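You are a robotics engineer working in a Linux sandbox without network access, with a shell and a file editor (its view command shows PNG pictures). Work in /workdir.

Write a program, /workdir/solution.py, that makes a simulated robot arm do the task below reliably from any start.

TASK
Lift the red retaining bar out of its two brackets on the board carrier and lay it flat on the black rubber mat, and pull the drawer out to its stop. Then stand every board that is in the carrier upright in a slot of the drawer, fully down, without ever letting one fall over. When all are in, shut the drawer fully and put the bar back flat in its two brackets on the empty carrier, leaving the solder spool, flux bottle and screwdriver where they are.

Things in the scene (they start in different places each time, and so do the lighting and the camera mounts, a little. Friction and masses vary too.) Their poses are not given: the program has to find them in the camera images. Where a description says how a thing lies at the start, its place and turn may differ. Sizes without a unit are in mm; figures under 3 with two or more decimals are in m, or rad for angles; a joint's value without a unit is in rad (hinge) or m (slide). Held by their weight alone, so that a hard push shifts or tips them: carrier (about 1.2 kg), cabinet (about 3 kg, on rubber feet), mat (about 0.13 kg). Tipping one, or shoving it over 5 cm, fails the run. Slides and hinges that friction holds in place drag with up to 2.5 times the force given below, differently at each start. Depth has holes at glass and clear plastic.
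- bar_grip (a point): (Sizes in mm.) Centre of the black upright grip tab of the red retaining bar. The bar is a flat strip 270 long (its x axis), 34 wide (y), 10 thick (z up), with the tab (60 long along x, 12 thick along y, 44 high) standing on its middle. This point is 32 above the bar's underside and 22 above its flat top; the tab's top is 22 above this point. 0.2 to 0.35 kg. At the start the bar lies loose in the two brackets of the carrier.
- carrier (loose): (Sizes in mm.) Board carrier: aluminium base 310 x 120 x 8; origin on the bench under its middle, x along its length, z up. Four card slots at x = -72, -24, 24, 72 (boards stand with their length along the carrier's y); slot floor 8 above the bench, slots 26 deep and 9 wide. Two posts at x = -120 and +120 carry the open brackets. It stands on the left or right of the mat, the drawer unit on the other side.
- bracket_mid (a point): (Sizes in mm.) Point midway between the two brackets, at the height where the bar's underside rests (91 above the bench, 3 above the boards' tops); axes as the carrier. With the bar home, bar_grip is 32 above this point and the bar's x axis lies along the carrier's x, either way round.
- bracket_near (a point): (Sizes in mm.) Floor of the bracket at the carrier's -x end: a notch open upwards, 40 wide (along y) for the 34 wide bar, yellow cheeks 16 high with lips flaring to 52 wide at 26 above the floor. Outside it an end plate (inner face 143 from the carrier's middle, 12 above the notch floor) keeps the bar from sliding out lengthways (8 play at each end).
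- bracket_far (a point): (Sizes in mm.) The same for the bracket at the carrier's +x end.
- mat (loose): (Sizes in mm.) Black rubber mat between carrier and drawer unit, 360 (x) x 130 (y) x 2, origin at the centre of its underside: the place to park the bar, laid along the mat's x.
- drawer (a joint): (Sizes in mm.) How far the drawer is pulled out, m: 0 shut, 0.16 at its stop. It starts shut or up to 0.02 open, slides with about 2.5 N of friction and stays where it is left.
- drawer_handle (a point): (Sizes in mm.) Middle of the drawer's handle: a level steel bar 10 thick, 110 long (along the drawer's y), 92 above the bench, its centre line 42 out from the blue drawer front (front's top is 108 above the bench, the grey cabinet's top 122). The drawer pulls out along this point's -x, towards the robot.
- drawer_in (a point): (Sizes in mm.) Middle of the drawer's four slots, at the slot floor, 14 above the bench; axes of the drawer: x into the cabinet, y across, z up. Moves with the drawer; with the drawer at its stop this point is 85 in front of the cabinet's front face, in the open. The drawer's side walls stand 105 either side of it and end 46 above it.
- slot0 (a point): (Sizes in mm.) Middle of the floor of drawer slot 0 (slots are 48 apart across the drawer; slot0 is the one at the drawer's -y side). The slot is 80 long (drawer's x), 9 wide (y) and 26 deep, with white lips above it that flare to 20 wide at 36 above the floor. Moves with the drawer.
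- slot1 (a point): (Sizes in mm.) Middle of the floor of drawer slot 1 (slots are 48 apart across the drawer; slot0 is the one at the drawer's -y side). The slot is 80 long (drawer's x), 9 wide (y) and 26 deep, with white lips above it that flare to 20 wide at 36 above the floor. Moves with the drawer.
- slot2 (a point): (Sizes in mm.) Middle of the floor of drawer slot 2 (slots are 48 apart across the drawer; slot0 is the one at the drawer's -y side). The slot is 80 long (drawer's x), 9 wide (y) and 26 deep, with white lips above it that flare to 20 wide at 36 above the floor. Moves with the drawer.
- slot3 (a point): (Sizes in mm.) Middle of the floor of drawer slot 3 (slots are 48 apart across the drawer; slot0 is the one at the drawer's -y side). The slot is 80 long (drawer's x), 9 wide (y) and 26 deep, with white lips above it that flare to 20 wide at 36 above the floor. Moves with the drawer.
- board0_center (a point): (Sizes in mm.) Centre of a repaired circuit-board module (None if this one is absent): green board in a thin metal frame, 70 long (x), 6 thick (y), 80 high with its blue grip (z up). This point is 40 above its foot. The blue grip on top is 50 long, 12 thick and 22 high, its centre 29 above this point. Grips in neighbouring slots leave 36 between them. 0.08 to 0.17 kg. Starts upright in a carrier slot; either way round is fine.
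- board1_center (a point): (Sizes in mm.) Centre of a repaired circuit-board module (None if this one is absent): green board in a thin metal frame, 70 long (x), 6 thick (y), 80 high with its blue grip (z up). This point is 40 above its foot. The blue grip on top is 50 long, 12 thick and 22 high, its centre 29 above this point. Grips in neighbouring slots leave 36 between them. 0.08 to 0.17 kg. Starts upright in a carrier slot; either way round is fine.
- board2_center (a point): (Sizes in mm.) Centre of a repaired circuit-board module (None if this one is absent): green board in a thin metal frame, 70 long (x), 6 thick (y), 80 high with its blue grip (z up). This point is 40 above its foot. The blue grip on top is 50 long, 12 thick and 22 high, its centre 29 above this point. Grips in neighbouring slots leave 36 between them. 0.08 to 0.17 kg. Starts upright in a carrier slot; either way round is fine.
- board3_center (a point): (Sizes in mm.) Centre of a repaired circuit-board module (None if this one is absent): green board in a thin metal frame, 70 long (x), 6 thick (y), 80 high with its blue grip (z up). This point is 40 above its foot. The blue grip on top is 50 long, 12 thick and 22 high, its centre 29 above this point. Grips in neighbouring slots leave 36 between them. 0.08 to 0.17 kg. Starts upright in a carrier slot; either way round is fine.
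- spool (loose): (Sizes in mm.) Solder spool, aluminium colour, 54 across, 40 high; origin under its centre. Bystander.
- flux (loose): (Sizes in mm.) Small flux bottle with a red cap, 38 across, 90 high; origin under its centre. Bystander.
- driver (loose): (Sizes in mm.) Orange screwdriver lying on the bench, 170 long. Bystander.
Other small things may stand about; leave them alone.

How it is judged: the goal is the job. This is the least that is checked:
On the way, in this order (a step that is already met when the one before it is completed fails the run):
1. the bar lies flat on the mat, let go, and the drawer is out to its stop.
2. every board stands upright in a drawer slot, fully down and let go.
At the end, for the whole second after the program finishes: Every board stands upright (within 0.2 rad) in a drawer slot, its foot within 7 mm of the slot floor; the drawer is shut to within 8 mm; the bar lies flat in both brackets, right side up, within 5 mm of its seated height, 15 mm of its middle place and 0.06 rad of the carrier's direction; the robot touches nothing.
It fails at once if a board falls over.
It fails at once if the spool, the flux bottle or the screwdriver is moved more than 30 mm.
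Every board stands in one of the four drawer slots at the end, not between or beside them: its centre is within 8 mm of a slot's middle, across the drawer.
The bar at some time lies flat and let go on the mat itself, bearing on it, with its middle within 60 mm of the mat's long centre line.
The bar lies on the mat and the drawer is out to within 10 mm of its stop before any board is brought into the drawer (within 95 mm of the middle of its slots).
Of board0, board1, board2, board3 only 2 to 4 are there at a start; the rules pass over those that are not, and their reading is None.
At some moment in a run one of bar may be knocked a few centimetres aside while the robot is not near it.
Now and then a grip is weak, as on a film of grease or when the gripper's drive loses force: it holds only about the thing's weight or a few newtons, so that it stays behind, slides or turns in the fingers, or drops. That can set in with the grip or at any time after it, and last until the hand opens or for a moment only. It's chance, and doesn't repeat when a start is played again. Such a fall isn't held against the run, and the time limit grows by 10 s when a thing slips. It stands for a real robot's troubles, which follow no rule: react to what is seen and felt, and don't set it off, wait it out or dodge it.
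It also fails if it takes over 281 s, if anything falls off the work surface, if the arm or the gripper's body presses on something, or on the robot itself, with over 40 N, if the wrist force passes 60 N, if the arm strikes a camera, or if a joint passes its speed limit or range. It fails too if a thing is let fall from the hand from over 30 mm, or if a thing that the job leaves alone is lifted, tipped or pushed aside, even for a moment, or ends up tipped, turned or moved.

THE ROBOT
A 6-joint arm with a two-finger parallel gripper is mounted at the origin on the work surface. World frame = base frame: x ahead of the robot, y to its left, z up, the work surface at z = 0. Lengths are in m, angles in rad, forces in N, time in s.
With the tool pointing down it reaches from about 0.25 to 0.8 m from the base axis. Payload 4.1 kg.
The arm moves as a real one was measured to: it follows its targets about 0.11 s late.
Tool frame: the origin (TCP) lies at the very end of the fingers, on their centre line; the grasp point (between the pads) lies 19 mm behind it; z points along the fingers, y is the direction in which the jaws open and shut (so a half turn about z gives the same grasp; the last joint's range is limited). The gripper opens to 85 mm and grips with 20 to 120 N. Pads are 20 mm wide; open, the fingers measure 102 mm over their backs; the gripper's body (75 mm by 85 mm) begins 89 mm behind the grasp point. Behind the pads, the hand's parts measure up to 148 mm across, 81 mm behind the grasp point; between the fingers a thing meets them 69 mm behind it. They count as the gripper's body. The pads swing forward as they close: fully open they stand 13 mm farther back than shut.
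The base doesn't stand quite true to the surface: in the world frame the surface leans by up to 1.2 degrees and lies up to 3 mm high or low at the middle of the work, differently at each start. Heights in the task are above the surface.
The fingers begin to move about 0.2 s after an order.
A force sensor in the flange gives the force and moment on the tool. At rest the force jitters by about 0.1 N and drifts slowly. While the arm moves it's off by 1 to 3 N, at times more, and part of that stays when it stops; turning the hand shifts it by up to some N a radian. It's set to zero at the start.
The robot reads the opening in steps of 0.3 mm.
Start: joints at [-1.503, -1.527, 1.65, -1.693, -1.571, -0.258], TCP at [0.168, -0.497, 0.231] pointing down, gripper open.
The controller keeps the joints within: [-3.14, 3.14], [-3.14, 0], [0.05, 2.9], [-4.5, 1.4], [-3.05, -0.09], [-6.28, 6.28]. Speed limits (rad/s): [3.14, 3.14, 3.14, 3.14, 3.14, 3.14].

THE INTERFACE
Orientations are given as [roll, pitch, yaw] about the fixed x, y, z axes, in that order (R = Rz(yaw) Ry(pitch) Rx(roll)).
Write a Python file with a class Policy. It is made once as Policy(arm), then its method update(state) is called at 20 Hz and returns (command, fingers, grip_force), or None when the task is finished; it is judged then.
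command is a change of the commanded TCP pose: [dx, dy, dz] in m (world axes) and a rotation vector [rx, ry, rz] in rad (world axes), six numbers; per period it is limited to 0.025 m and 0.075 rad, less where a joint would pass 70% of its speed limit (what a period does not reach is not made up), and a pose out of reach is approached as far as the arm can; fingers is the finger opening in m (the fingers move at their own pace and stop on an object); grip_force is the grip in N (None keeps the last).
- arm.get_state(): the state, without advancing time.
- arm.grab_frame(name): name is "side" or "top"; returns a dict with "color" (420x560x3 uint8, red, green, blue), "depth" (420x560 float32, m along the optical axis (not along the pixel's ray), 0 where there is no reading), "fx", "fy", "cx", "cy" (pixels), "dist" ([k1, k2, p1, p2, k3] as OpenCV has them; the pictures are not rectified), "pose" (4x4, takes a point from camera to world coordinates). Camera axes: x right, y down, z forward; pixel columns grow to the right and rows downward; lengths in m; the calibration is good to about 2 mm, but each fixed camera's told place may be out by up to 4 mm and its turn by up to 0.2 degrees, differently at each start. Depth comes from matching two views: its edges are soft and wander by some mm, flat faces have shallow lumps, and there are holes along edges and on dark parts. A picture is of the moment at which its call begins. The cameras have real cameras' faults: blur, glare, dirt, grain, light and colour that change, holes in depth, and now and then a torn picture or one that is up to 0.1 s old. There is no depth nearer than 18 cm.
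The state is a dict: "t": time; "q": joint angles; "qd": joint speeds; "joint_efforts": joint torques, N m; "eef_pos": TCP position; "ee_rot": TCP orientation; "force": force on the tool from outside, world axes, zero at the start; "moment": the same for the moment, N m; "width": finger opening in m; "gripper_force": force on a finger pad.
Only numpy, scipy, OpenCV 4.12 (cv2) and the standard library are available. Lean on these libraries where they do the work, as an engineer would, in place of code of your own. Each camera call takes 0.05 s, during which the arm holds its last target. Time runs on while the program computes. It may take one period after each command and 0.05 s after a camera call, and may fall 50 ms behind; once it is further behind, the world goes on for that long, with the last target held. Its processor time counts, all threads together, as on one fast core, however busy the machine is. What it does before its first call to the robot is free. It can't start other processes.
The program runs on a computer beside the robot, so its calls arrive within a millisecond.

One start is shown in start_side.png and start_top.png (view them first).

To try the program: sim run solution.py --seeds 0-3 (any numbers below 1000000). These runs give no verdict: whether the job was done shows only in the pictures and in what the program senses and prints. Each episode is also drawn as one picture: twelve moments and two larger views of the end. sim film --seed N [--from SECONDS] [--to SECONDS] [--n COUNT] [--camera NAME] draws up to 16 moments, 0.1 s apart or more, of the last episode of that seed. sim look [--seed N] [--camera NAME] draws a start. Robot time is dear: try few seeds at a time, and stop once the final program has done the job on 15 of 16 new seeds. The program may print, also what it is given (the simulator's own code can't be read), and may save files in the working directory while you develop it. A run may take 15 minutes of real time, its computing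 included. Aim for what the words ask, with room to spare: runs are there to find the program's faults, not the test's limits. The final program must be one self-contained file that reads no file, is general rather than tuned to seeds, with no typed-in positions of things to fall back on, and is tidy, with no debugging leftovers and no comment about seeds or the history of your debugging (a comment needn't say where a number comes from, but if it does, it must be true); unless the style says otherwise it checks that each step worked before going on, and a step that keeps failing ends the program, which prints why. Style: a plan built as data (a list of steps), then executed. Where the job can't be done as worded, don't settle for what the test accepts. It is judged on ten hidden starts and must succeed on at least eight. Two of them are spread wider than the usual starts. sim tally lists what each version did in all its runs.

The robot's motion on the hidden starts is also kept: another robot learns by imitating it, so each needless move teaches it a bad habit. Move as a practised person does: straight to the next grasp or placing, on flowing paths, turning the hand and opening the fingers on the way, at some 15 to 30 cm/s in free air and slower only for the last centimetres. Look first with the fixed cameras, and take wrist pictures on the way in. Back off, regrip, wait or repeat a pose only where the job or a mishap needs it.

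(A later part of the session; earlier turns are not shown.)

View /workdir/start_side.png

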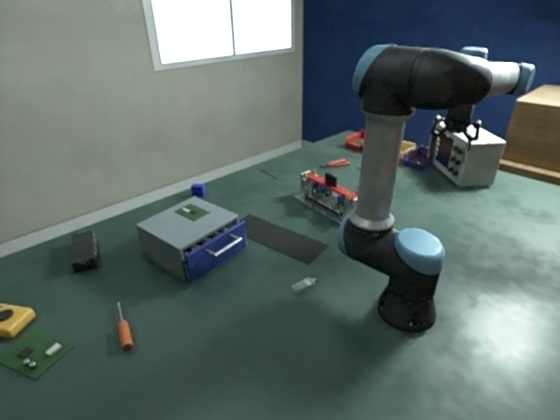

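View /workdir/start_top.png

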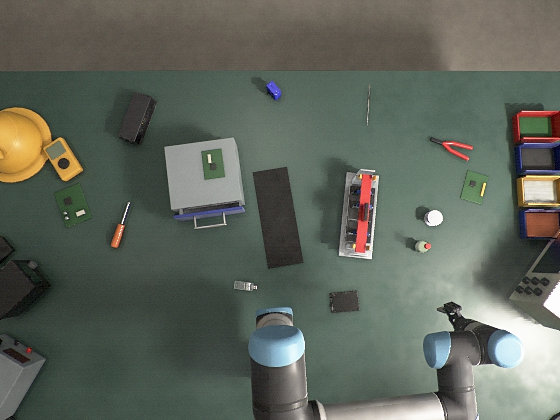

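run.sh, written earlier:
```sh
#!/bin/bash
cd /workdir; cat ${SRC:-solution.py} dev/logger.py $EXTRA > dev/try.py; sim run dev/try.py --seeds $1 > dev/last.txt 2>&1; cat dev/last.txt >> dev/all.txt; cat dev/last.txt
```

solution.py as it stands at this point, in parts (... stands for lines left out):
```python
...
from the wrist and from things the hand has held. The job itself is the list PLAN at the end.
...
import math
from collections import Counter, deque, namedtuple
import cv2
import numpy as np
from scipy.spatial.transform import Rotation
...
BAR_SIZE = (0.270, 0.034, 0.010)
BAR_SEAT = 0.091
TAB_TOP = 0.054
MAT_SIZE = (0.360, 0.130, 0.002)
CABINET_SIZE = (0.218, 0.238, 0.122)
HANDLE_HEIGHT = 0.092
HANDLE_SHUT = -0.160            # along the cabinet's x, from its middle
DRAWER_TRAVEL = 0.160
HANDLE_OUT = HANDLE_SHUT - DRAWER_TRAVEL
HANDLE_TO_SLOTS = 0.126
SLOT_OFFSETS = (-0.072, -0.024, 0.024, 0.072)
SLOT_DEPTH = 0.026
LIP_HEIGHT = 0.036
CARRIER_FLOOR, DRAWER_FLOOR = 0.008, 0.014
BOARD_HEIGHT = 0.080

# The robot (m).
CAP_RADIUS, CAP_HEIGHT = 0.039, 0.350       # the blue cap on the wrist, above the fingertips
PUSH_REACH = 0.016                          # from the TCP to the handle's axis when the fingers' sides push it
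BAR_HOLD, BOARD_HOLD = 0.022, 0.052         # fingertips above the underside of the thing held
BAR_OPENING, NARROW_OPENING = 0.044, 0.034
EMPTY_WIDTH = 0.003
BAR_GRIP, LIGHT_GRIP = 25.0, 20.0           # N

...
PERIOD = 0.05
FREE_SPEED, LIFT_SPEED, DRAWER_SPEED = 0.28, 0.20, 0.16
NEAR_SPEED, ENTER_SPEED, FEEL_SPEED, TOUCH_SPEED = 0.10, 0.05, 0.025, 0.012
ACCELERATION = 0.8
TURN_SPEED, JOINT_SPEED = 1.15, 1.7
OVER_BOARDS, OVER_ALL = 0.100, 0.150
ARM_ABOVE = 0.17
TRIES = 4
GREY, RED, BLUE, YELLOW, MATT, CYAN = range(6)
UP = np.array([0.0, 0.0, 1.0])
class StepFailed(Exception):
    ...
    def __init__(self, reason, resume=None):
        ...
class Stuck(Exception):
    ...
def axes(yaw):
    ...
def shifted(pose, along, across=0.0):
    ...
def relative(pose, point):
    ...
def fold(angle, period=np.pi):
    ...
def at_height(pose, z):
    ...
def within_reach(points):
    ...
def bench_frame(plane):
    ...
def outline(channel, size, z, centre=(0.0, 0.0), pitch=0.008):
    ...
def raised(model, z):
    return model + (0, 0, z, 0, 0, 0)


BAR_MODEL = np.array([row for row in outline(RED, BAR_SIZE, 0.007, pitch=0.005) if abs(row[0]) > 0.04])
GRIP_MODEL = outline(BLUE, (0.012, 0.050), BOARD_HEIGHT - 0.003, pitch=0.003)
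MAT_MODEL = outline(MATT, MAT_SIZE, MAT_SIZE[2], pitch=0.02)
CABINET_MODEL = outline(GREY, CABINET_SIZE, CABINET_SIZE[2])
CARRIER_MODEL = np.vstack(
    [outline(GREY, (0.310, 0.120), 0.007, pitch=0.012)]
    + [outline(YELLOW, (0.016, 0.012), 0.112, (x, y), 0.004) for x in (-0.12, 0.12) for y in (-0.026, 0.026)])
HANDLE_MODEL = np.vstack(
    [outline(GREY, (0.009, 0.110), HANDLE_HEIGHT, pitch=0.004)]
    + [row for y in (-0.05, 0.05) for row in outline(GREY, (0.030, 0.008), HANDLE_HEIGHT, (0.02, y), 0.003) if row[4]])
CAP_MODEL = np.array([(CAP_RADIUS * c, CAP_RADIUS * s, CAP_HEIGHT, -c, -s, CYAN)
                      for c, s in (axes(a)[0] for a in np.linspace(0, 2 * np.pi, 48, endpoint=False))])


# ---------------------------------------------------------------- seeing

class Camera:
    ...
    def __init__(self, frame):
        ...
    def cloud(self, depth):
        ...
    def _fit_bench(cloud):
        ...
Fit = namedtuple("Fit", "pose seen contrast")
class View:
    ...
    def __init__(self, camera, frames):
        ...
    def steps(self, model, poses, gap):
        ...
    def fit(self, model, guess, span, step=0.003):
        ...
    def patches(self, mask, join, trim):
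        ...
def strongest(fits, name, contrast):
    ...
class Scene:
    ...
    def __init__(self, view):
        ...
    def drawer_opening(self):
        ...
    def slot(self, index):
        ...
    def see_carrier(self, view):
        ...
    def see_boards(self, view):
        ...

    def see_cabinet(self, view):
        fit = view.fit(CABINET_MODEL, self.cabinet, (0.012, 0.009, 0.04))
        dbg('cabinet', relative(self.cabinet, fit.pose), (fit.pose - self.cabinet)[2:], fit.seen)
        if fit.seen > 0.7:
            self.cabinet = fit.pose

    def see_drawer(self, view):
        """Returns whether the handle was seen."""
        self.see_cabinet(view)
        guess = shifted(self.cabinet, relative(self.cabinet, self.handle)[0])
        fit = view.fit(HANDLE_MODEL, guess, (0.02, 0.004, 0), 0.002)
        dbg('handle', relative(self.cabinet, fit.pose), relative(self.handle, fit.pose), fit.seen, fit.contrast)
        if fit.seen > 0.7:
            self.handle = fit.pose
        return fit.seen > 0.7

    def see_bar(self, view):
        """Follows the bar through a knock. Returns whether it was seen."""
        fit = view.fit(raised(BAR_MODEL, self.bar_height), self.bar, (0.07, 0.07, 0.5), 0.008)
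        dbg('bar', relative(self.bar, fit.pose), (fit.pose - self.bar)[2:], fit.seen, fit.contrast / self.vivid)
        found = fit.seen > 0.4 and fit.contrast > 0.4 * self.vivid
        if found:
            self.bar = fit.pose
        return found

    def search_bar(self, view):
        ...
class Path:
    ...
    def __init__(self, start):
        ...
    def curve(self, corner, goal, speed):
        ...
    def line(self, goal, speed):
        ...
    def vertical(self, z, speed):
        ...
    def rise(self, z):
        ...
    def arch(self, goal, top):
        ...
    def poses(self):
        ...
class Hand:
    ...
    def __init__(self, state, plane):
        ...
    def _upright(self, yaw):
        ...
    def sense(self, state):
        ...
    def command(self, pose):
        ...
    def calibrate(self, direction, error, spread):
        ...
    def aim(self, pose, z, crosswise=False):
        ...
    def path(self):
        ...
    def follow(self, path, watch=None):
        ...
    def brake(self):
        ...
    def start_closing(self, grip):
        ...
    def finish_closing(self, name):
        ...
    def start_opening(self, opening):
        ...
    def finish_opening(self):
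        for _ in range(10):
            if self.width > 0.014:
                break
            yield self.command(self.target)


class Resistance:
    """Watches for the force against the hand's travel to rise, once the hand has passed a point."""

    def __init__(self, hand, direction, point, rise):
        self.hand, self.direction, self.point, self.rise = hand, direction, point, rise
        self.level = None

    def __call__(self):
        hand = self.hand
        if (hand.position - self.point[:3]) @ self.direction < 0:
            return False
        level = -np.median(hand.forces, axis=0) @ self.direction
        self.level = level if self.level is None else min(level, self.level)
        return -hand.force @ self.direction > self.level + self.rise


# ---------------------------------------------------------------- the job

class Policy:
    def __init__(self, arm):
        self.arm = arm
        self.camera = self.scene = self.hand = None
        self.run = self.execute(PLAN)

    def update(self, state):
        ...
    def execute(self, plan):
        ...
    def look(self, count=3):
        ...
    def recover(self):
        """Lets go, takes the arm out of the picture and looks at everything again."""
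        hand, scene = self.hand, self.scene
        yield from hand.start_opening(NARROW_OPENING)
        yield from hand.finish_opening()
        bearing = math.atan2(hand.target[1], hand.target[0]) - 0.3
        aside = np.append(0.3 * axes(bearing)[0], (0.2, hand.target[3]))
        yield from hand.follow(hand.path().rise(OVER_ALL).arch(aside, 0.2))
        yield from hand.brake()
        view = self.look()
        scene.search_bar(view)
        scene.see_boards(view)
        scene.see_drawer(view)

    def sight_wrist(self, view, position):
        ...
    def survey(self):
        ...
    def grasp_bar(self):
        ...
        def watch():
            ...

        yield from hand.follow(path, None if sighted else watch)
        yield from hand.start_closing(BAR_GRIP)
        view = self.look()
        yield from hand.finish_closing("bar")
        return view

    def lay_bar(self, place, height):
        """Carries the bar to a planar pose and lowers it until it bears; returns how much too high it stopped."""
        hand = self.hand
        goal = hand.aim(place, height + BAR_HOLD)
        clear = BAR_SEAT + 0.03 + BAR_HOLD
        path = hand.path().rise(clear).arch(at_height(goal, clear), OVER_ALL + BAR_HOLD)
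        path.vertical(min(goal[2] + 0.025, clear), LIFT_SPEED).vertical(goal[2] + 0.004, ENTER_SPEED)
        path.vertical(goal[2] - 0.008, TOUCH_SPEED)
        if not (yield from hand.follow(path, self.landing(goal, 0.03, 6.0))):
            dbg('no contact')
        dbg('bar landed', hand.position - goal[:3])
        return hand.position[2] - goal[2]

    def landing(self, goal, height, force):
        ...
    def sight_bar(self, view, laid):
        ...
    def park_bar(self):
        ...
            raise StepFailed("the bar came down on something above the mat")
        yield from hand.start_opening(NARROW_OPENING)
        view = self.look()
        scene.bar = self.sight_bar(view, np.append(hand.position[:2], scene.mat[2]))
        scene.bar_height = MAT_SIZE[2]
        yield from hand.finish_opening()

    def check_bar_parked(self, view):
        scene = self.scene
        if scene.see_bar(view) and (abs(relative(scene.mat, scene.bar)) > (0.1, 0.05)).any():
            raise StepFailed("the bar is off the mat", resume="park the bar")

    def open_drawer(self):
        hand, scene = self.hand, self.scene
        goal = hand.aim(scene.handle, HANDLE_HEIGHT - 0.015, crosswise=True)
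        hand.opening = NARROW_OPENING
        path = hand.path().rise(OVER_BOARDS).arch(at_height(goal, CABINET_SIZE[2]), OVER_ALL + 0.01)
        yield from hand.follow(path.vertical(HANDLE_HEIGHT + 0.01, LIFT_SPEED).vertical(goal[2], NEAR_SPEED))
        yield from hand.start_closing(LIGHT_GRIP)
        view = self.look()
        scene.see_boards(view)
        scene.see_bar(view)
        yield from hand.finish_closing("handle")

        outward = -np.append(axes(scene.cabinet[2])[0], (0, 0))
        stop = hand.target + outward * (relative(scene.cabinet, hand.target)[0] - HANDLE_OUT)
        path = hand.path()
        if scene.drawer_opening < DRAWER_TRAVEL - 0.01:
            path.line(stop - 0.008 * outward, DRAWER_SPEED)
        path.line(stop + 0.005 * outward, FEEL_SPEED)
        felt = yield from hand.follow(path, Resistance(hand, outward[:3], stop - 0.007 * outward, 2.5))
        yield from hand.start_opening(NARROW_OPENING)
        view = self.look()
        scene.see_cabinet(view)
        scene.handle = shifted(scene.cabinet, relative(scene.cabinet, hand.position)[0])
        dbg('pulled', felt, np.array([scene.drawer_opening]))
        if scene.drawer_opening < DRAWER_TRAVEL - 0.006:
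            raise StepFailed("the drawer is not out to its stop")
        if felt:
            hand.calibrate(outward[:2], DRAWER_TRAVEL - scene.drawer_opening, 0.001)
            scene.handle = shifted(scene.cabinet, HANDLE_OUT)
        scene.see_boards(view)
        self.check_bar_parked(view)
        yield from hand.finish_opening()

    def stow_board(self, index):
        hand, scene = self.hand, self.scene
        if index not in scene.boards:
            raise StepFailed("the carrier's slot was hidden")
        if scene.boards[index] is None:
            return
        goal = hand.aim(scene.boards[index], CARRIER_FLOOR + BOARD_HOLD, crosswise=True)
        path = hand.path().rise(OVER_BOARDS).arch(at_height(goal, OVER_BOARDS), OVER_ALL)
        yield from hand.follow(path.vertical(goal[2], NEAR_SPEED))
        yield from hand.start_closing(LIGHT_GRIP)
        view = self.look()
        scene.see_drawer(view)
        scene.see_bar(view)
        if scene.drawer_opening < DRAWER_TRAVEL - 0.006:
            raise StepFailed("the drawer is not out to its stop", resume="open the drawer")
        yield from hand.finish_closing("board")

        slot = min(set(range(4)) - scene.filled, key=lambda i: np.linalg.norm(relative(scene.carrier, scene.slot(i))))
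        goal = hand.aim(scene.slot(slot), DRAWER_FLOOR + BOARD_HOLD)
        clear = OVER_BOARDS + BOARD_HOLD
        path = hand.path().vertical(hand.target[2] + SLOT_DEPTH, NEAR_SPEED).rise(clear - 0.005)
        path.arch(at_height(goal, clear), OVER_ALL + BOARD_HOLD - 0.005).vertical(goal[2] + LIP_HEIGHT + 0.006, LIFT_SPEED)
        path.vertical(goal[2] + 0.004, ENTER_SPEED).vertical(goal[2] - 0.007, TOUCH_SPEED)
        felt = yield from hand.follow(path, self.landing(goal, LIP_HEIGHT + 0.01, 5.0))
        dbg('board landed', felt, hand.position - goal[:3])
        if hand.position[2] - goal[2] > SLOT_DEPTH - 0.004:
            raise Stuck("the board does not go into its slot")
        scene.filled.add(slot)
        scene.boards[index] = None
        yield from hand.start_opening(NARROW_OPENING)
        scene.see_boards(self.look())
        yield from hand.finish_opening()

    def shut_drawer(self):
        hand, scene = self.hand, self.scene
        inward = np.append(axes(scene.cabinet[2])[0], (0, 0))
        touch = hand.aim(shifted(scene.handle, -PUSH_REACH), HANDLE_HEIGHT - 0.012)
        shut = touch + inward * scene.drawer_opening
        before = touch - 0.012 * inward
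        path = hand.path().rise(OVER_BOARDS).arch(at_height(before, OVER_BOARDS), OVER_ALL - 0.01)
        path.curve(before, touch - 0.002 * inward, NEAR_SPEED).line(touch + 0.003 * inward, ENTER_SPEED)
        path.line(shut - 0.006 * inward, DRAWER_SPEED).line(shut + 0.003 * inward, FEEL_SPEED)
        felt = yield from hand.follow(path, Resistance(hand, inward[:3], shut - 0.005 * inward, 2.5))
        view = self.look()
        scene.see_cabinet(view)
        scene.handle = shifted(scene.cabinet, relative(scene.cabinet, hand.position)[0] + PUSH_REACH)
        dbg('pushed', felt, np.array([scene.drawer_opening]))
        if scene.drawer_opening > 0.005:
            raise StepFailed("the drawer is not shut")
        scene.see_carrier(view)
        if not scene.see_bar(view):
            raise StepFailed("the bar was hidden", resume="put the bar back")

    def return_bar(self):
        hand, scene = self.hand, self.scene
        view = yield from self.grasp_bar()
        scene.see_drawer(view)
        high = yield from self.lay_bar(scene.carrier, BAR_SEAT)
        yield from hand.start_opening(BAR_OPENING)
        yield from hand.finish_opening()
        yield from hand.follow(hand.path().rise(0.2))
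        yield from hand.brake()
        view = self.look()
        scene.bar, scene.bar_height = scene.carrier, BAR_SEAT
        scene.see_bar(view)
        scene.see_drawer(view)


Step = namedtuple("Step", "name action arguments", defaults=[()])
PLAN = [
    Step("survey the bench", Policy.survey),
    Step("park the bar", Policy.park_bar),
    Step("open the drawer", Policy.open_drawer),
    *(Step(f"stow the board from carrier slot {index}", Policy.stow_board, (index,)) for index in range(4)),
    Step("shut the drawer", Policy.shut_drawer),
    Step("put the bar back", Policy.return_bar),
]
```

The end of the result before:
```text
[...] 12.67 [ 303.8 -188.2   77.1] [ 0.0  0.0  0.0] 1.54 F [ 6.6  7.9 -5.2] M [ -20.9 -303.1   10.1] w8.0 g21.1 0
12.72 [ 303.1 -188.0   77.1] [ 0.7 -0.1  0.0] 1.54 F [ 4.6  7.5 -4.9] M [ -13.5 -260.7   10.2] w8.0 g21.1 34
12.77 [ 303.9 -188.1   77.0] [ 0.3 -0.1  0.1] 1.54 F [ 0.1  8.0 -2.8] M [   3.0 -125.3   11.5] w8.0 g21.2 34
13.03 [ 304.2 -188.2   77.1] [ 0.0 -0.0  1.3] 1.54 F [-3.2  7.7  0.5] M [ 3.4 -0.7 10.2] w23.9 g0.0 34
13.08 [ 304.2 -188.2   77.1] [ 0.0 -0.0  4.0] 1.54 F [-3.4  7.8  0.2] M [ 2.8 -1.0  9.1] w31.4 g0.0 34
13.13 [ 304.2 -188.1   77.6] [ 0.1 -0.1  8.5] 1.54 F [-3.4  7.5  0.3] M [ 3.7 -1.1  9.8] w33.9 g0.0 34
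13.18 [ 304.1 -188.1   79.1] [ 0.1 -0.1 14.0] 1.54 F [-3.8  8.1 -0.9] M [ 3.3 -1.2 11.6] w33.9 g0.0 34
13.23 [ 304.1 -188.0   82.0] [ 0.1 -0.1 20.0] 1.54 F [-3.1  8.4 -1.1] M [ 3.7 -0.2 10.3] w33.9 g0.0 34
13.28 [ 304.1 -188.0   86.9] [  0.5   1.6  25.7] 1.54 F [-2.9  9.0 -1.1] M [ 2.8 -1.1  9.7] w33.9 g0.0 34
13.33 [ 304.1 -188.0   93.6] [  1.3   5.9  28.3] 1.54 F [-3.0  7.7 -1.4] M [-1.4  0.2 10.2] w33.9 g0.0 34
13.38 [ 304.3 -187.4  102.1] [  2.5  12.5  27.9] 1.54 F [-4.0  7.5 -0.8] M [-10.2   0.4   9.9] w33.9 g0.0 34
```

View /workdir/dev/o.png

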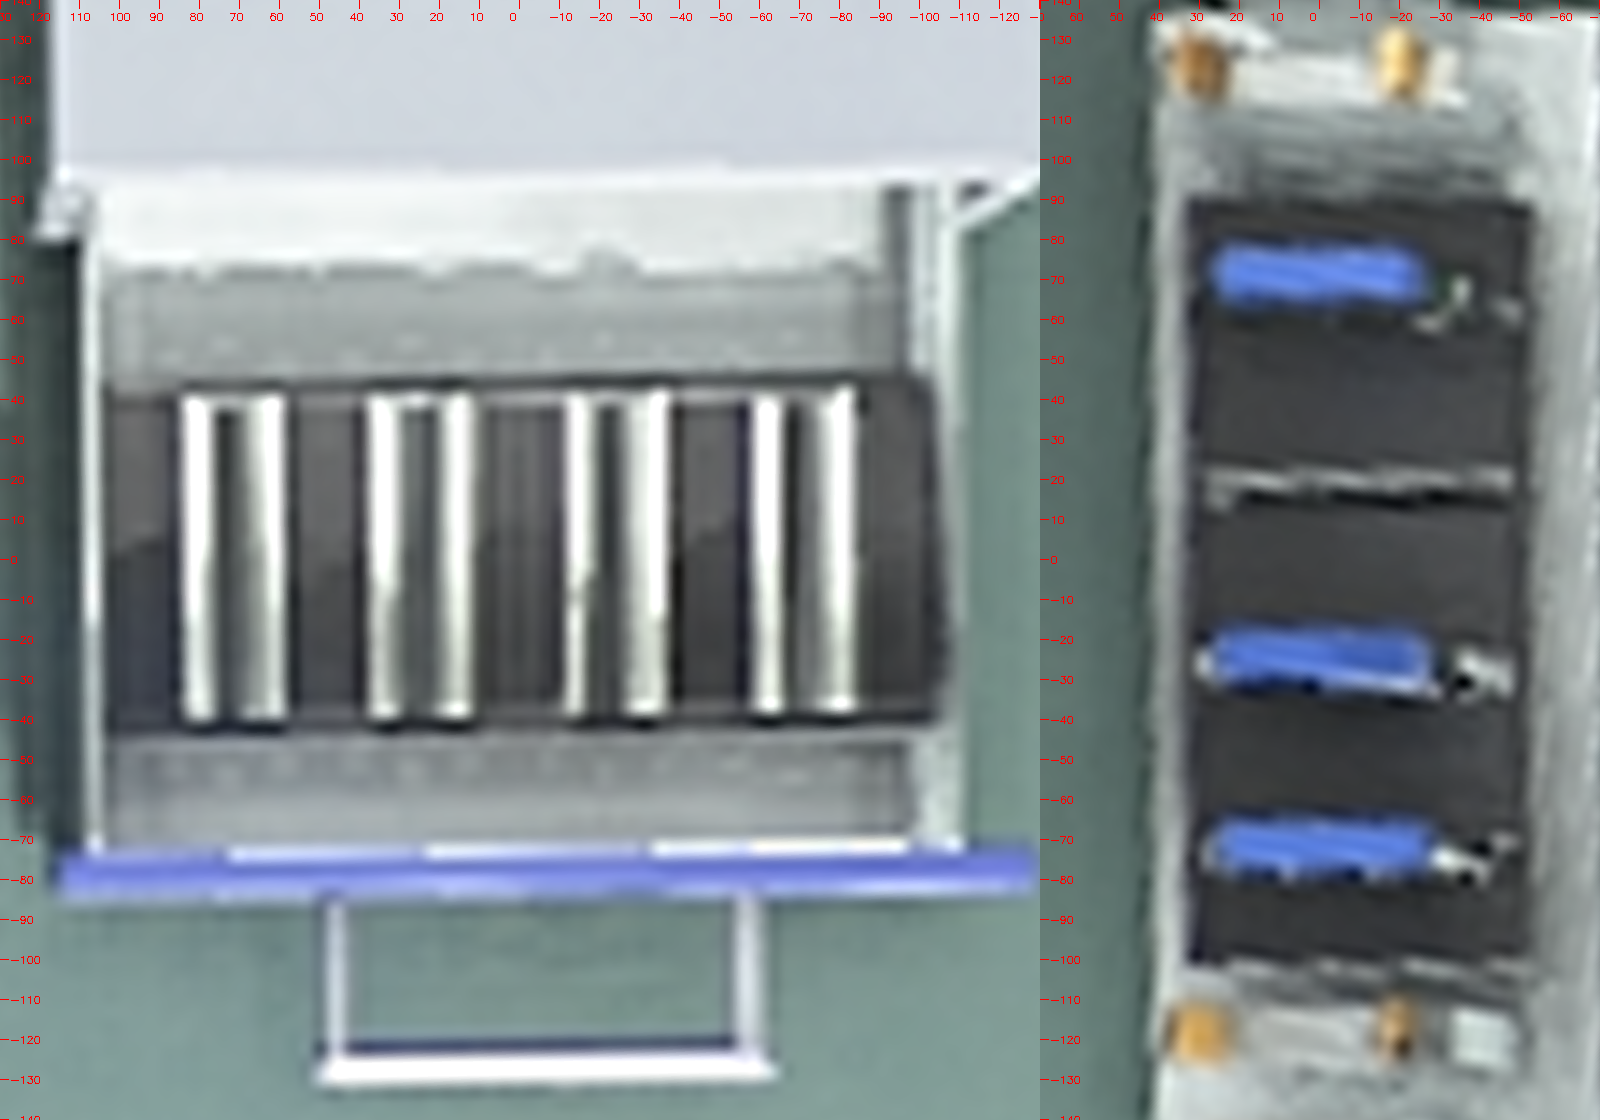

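```bash
cd /workdir; python3 - <<'E'
s=open('solution.py').read()
def rep(a,b):
    global s
    assert s.count(a)==1,(s.count(a),a); s=s.replace(a,b)
def between(a,b,new):
    global s
    i=s.index(a); j=s.index(b,i); s=s[:i]+new+s[j:]
rep('0.039, 0.350','0.039, 0.337')
rep('CAP_MODEL =','''DRAWER_MODEL = np.vstack(
    [HANDLE_MODEL]
    + [outline(GREY, (0.080, 0.025), DRAWER_FLOOR + LIP_HEIGHT, (HANDLE_TO_SLOTS, y), 0.006) for y in SLOT_OFFSETS])
CAP_MODEL =''')
between('    def see_drawer','    def see_bar','''    def see_drawer(self, view):
        """Returns whether the drawer was seen."""
        self.see_cabinet(view)
        out = self.drawer_opening > DRAWER_TRAVEL - 0.03
        guess = shifted(self.cabinet, relative(self.cabinet, self.handle)[0])
        fit = view.fit(DRAWER_MODEL if out else HANDLE_MODEL, guess, (0.02, 0.004, 0.01 * out), 0.002)
        dbg('drawer', relative(self.cabinet, fit.pose), relative(self.handle, fit.pose), (fit.pose - self.cabinet)[2:], fit.seen, fit.contrast)
        found = fit.seen > 0.5 and fit.contrast > 0.02
        if found:
            self.handle = fit.pose
        return found

''')
between('    def lay_bar','    def check_bar_parked','''    def set_down(self, path, goal, entry, leeway):
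        """Ends the path by lowering the thing held until it bears; returns how far above the goal that is.

        From the height entry above the goal it may meet guides. Where it catches on them, it is eased
        the way they push; where it stops more than leeway too high, it is tried a little further along.
        """
        hand, goal = self.hand, goal.copy()
        along, across = axes(goal[3])
        path.vertical(goal[2] + entry, LIFT_SPEED)
        for shift in (0.003, -0.006, 0.009, -0.012, 0.006, 0.0):
            path.vertical(goal[2] + 0.004, ENTER_SPEED).vertical(goal[2] - 0.007, TOUCH_SPEED)
            contact = Resistance(hand, -UP, at_height(goal, goal[2] + entry + 0.004), 5.0)
            felt = yield from hand.follow(path, contact)
            high = hand.position[2] - goal[2]
            push = (hand.force - contact.free)[:2] @ across
            dbg('landed', felt, hand.position - goal[:3], push)
            if high > 0.005 and abs(push) > 3.0:
                goal[:2] += 0.0025 * np.sign(push) * across
            elif high > leeway:
                goal[:2] += shift * along
            else:
                return high
            path = hand.path().line(at_height(goal, hand.target[2] + 0.005), ENTER_SPEED)
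        raise Stuck(f"the {hand.holding} does not go down into its place")

    def carry_bar(self, place, height):
        hand = self.hand
        goal = hand.aim(place, height + BAR_HOLD)
        clear = BAR_SEAT + 0.032 + BAR_HOLD
        path = hand.path().rise(clear).arch(at_height(goal, clear), OVER_ALL + BAR_HOLD)
        return (yield from self.set_down(path, goal, 0.028, 0.025))

    def park_bar(self):
        hand, scene = self.hand, self.scene
        yield from self.grasp_bar()
        yield from self.carry_bar(scene.mat, MAT_SIZE[2])
        yield from hand.start_opening(NARROW_OPENING)
        scene.see_boards(self.look())
        scene.bar, scene.bar_height = np.append(hand.position[:2], scene.mat[2]), MAT_SIZE[2]
        self.laid = scene.bar
        yield from hand.finish_opening()

    def sight_parked_bar(self, view):
        """The fingers centred the bar, so unless it was knocked since, its side shows the camera's offset."""
        laid, self.laid = self.laid, None
        if laid is None or not self.scene.see_bar(view):
            return
        across = axes(laid[2])[1]
        slide, error = relative(laid, self.scene.bar)
        plausible = 0.001 + 2.5 * math.sqrt(across @ self.hand.doubt @ across)
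        if abs(error) < plausible and abs(slide) < 0.01 and abs(fold(self.scene.bar[2] - laid[2])) < 0.02:
            self.hand.calibrate(across, error, 0.0007)

''')
rep('''        scene.see_boards(view)
        scene.see_bar(view)
        yield from hand.finish_closing("handle")''','''        scene.see_boards(view)
        self.sight_parked_bar(view)
        yield from hand.finish_closing("handle")''')
between('''        scene.see_cabinet(view)
        scene.handle = shifted(scene.cabinet, relative(scene.cabinet, hand.position)[0])
''','''        scene.see_boards(view)
        self.check_bar''','''        scene.handle = shifted(scene.cabinet, relative(scene.cabinet, hand.position)[0])
        if scene.see_drawer(view):
            hand.calibrate(outward[:2], (scene.handle[:2] - hand.position[:2]) @ outward[:2], 0.0007)
        dbg('pulled', felt, np.array([scene.drawer_opening]))
        if scene.drawer_opening < DRAWER_TRAVEL - 0.005:
            raise StepFailed("the drawer is not out to its stop")
''')
between('''        path.arch(at_height(goal, clear), OVER_ALL + BOARD_HOLD - 0.005).vert''','''        scene.filled.add''','''        path.arch(at_height(goal, clear), OVER_ALL + BOARD_HOLD - 0.005)
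        yield from self.set_down(path, goal, LIP_HEIGHT + 0.004, SLOT_DEPTH - 0.004)
''')
rep('self.lay_bar(scene.carrier','self.carry_bar(scene.carrier')
rep('self.camera = self.scene = self.hand = None','self.camera = self.scene = self.hand = None\n        self.laid = None        # where the arm put the bar down, until the camera has been compared with it')
between('class Resistance','# ------','''class Resistance:
    """Watches for the force against the hand's travel to rise, once the hand has come past a point."""

    def __init__(self, hand, direction, point, rise):
        self.hand, self.direction, self.point, self.rise = hand, direction, point[:3], rise
        self.free = None        # the force while the way was easiest

    def __call__(self):
        offset = self.hand.position - self.point
        past = offset @ self.direction
        if past < 0 or np.linalg.norm(offset - past * self.direction) > 0.01:
            return False
        recent = np.median(self.hand.forces, axis=0)
        if self.free is None or (recent - self.free) @ self.direction > 0:
            self.free = recent
        return (self.free - self.hand.force) @ self.direction > self.rise


''')
open('solution.py','w').write(s)
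E
dev/run.sh 1-2
```

```text
seed 1: stopped at 40.58 s: the program stopped with an error, or used up its computing time (40.58 s, 0.28 s of it while the program computed)
  peaks (forces smoothed over 0.04 s; joint_speed as a share of its limit): {'wrist_N': 14.48, 'joint_speed': 0.51}
  printed:
    Traceback (most recent call last):
      File "/workdir/dev/try.py", line 800, in update
        _pickle.dump((st, h and h.position.copy(), h and h.target.copy(), r, list(s._frames)), s._f); s._f.flush(); s._frames.clear()
        ~~~~~~~~~~~~^^^^^^^^^^^^^^^^^^^^^^^^^^^^^^^^^^^^^^^^^^^^^^^^^^^^^^^^^^^^^^^^^^^^^^^^^^^^^^^^
    OSError: [Errno 27] File too large
    log /workdir/logs/1799216551446067879
    0.00 STEP survey the bench
    0.40 STEP park the bar
    3.95 cap [-3.0, 6.0] 0.27
    3.95 calibrate [1.0, 0.0] [-3.0] total [-2.6, -0.0]
    3.95 calibrate [0.0, 1.0] [6.0] total [-2.6, 5.2]
    'park the bar' did not work: the bar slipped out of the fingers. Trying again.
    7.80 board 0 [-72.0, -5.5] 1.0 0.15
    7.80 board 1 [-24.8, -5.1] 1.0 0.09
    7.80 board 2 [24.5, 9.0] 1.0 0.01
    7.80 board 3 [70.0, -6.8] 1.0 0.12
    7.80 cabinet [0.0, -0.5] [3.0] 1.0
    7.80 drawer [-178.5, -0.5] [0.3, -0.3] [0.0] 1.0 0.25
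    7.80 STEP park the bar
    13.10 landed True [-0.2, 0.1, 0.8] 2.72
    13.15 board 0 [-72.0, -2.5] 1.0 0.54
    13.15 board 1 [-24.0, -1.7] 1.0 0.57
    13.15 board 2 [29.8, 8.7] 1.0 0.01
    13.15 board 3 [70.9, -1.1] 1.0 0.6
    13.35 STEP open the drawer
    15.90 board 0 [-72.0, -1.5] 1.0 0.59
    15.90 board 1 [-24.3, -0.8] 1.0 0.56
    15.90 board 2 [29.3, 9.4] 1.0 0.01
    15.90 board 3 [71.2, -0.8] 1.0 0.58
    15.90 bar [-0.0, 2.7] [1.5] 1.0 0.89
    15.90 calibrate [-0.25, 0.97] [2.7] total [-3.2, 7.5]
    17.88 cabinet [-1.3, 0.5] [-4.5] 1.0
    17.88 drawer [-319.2, -2.8] [0.8, -0.9] [10.4] 0.68 0.33
    17.88 calibrate [-1.0, 0.03] [-0.8] total [-2.5, 7.6]
    17.88 pulled True [159.2]
    17.88 board 0 [-71.7, -2.5] 1.0 0.57
    17.88 board 1 [-24.0, -1.7] 1.0 0.53
    17.88 board 2 [30.1, 9.0] 1.0 0.01
    17.88 board 3 [71.5, -0.8] 1.0 0.58
    17.88 bar [0.0, 0.0] [0.0] 1.0 0.89
    18.12 STEP stow the board from carrier slot 0
    20.93 cabinet [0.0, 0.0] [0.0] 1.0
    20.93 drawer [-319.7, -2.8] [-0.5, 0.0] [10.4] 1.0 0.32
    20.93 bar [0.0, 0.0] [0.0] 1.0 0.87
    25.23 landed True [0.1, -0.2, 0.7] -0.33
    25.27 board 0 [-79.4, 9.0] 1.0 0.01
    25.27 board 1 [-24.0, -1.7] 1.0 0.59
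    25.27 board 2 [30.7, 8.7] 1.0 0.01
    25.27 board 3 [70.8, -0.8] 1.0 0.59
    25.48 STEP stow the board from carrier slot 1
    28.23 cabinet [-0.5, -0.5] [0.0] 1.0
    28.23 drawer [-319.2, -2.0] [0.0, 0.3] [8.2] 1.0 0.31
    28.23 bar [0.0, 0.0] [0.0] 1.0 0.89
    32.58 landed True [0.3, -0.3, 1.6] 0.56
    32.62 board 0 [-64.6, 9.0] 1.0 0.01
    32.62 board 1 [-17.0, 8.7] 1.0 0.01
    32.62 board 2 [31.0, 9.0] 1.0 0.01
    32.62 board 3 [71.1, -0.5] 1.0 0.59
    32.83 STEP stow the board from carrier slot 2
    32.83 STEP stow the board from carrier slot 3
    35.77 cabinet [0.0, 0.0] [0.0] 1.0
    35.77 drawer [-319.2, -2.0] [0.0, 0.0] [8.2] 1.0 0.29
    35.77 bar [0.0, 0.0] [0.0] 1.0 0.89
    40.38 landed True [0.2, -0.3, 1.6] 0.74
    40.43 board 0 [-79.4, -2.6] 1.0 0.0
    40.43 board 1 [-17.3, 9.0] 1.0 0.01
    40.43 board 2 [31.0, 9.4] 1.0 0.01
    40.43 board 3 [77.1, 9.4] 1.0 0.0
seed 2: stopped at 38.99 s: the program stopped with an error, or used up its computing time (38.99 s, 0.54 s of it while the program computed)
  peaks (forces smoothed over 0.04 s; joint_speed as a share of its limit): {'wrist_N': 20.37, 'joint_speed': 0.24}
  printed:
    Traceback (most recent call last):
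      File "/workdir/dev/try.py", line 800, in update
        _pickle.dump((st, h and h.position.copy(), h and h.target.copy(), r, list(s._frames)), s._f); s._f.flush(); s._frames.clear()
        ~~~~~~~~~~~~^^^^^^^^^^^^^^^^^^^^^^^^^^^^^^^^^^^^^^^^^^^^^^^^^^^^^^^^^^^^^^^^^^^^^^^^^^^^^^^^
    OSError: [Errno 27] File too large
    log /workdir/logs/1799216551443738164
    0.00 STEP survey the bench
    0.47 STEP park the bar
    2.52 cap [5.5, -4.2] 0.18
    2.52 calibrate [1.0, 0.0] [5.5] total [4.8, -0.0]
    2.52 calibrate [0.0, 1.0] [-4.2] total [4.8, -3.6]
    6.22 landed True [-0.1, 0.0, 0.2] 4.4
    6.27 board 0 [-72.9, -1.4] 1.0 0.6
    6.27 board 1 [-25.2, 1.5] 1.0 0.63
    6.27 board 2 [16.6, -8.1] 1.0 0.0
    6.27 board 3 [70.5, -0.8] 1.0 0.62
    6.47 STEP open the drawer
    9.02 board 0 [-72.5, -1.1] 1.0 0.61
    9.02 board 1 [-24.5, 1.2] 1.0 0.63
    9.02 board 2 [16.6, -9.4] 1.0 0.0
    9.02 board 3 [71.5, -1.5] 1.0 0.59
    9.02 bar [0.5, 4.0] [1.5] 1.0 0.92
    9.02 calibrate [-0.03, 1.0] [4.0] total [4.7, -0.1]
    11.24 cabinet [0.0, 0.0] [0.0] 1.0
    11.24 drawer [-322.6, 2.2] [1.5, 2.2] [7.4] 0.72 0.42
    11.24 calibrate [-0.99, 0.14] [-1.5] total [6.0, -0.1]
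    11.24 pulled False [162.6]
    11.24 board 0 [-72.5, -1.1] 1.0 0.62
    11.24 board 1 [-24.3, 0.9] 1.0 0.61
    11.24 board 2 [16.6, -9.4] 1.0 0.0
    11.24 board 3 [71.5, -2.0] 1.0 0.59
    11.24 bar [0.0, 0.0] [0.0] 1.0 0.93
    11.50 STEP stow the board from carrier slot 0
    14.25 cabinet [0.0, 0.0] [0.0] 1.0
    14.25 drawer [-322.6, 2.8] [-0.0, 0.6] [3.9] 1.0 0.35
    14.25 bar [0.0, 0.0] [0.0] 1.0 0.88
    18.43 landed True [0.2, -0.0, 0.1] 0.24
    18.48 board 0 [-75.6, -1.7] 1.0 0.0
    18.48 board 1 [-24.5, 0.9] 1.0 0.63
    18.48 board 2 [16.6, -9.4] 1.0 0.0
    18.48 board 3 [71.5, -1.2] 1.0 0.58
    18.68 STEP stow the board from carrier slot 1
    21.27 cabinet [0.0, 0.0] [0.0] 1.0
    21.27 drawer [-322.3, 2.8] [0.3, 0.0] [6.5] 1.0 0.26
    21.27 bar [0.0, 0.0] [0.0] 1.0 0.89
    25.57 landed True [0.2, -0.0, 0.2] 0.56
    25.62 board 0 [-79.4, -9.4] 1.0 0.0
    25.62 board 1 [-31.4, -9.4] 1.0 0.0
    25.62 board 2 [16.6, -9.4] 1.0 0.0
    25.62 board 3 [71.5, -1.2] 1.0 0.58
    25.82 STEP stow the board from carrier slot 2
    25.82 STEP stow the board from carrier slot 3
    28.62 cabinet [0.0, 0.0] [0.0] 1.0
    28.62 drawer [-322.3, 3.2] [0.0, 0.4] [6.1] 1.0 0.24
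    28.62 bar [0.0, 0.0] [0.0] 1.0 0.83
    33.13 landed True [0.2, 0.0, 0.3] 0.56
    33.18 board 0 [-78.1, 1.2] 1.0 0.0
    33.18 board 1 [-31.4, -9.4] 1.0 0.0
    33.18 board 2 [16.6, -9.4] 1.0 0.0
    33.18 board 3 [64.6, -9.4] 1.0 0.0
    33.38 STEP shut the drawer
    36.28 cabinet [0.5, -1.2] [3.0] 0.82
    36.28 pushed True [1.7]
    36.28 bar [0.0, 0.0] [0.0] 1.0 0.91
    36.28 STEP put the bar back
seed 1 drawn, picture: /workdir/pics/film_16_1.png
seed 2 drawn, picture: /workdir/pics/film_16_2.png
2 run
```

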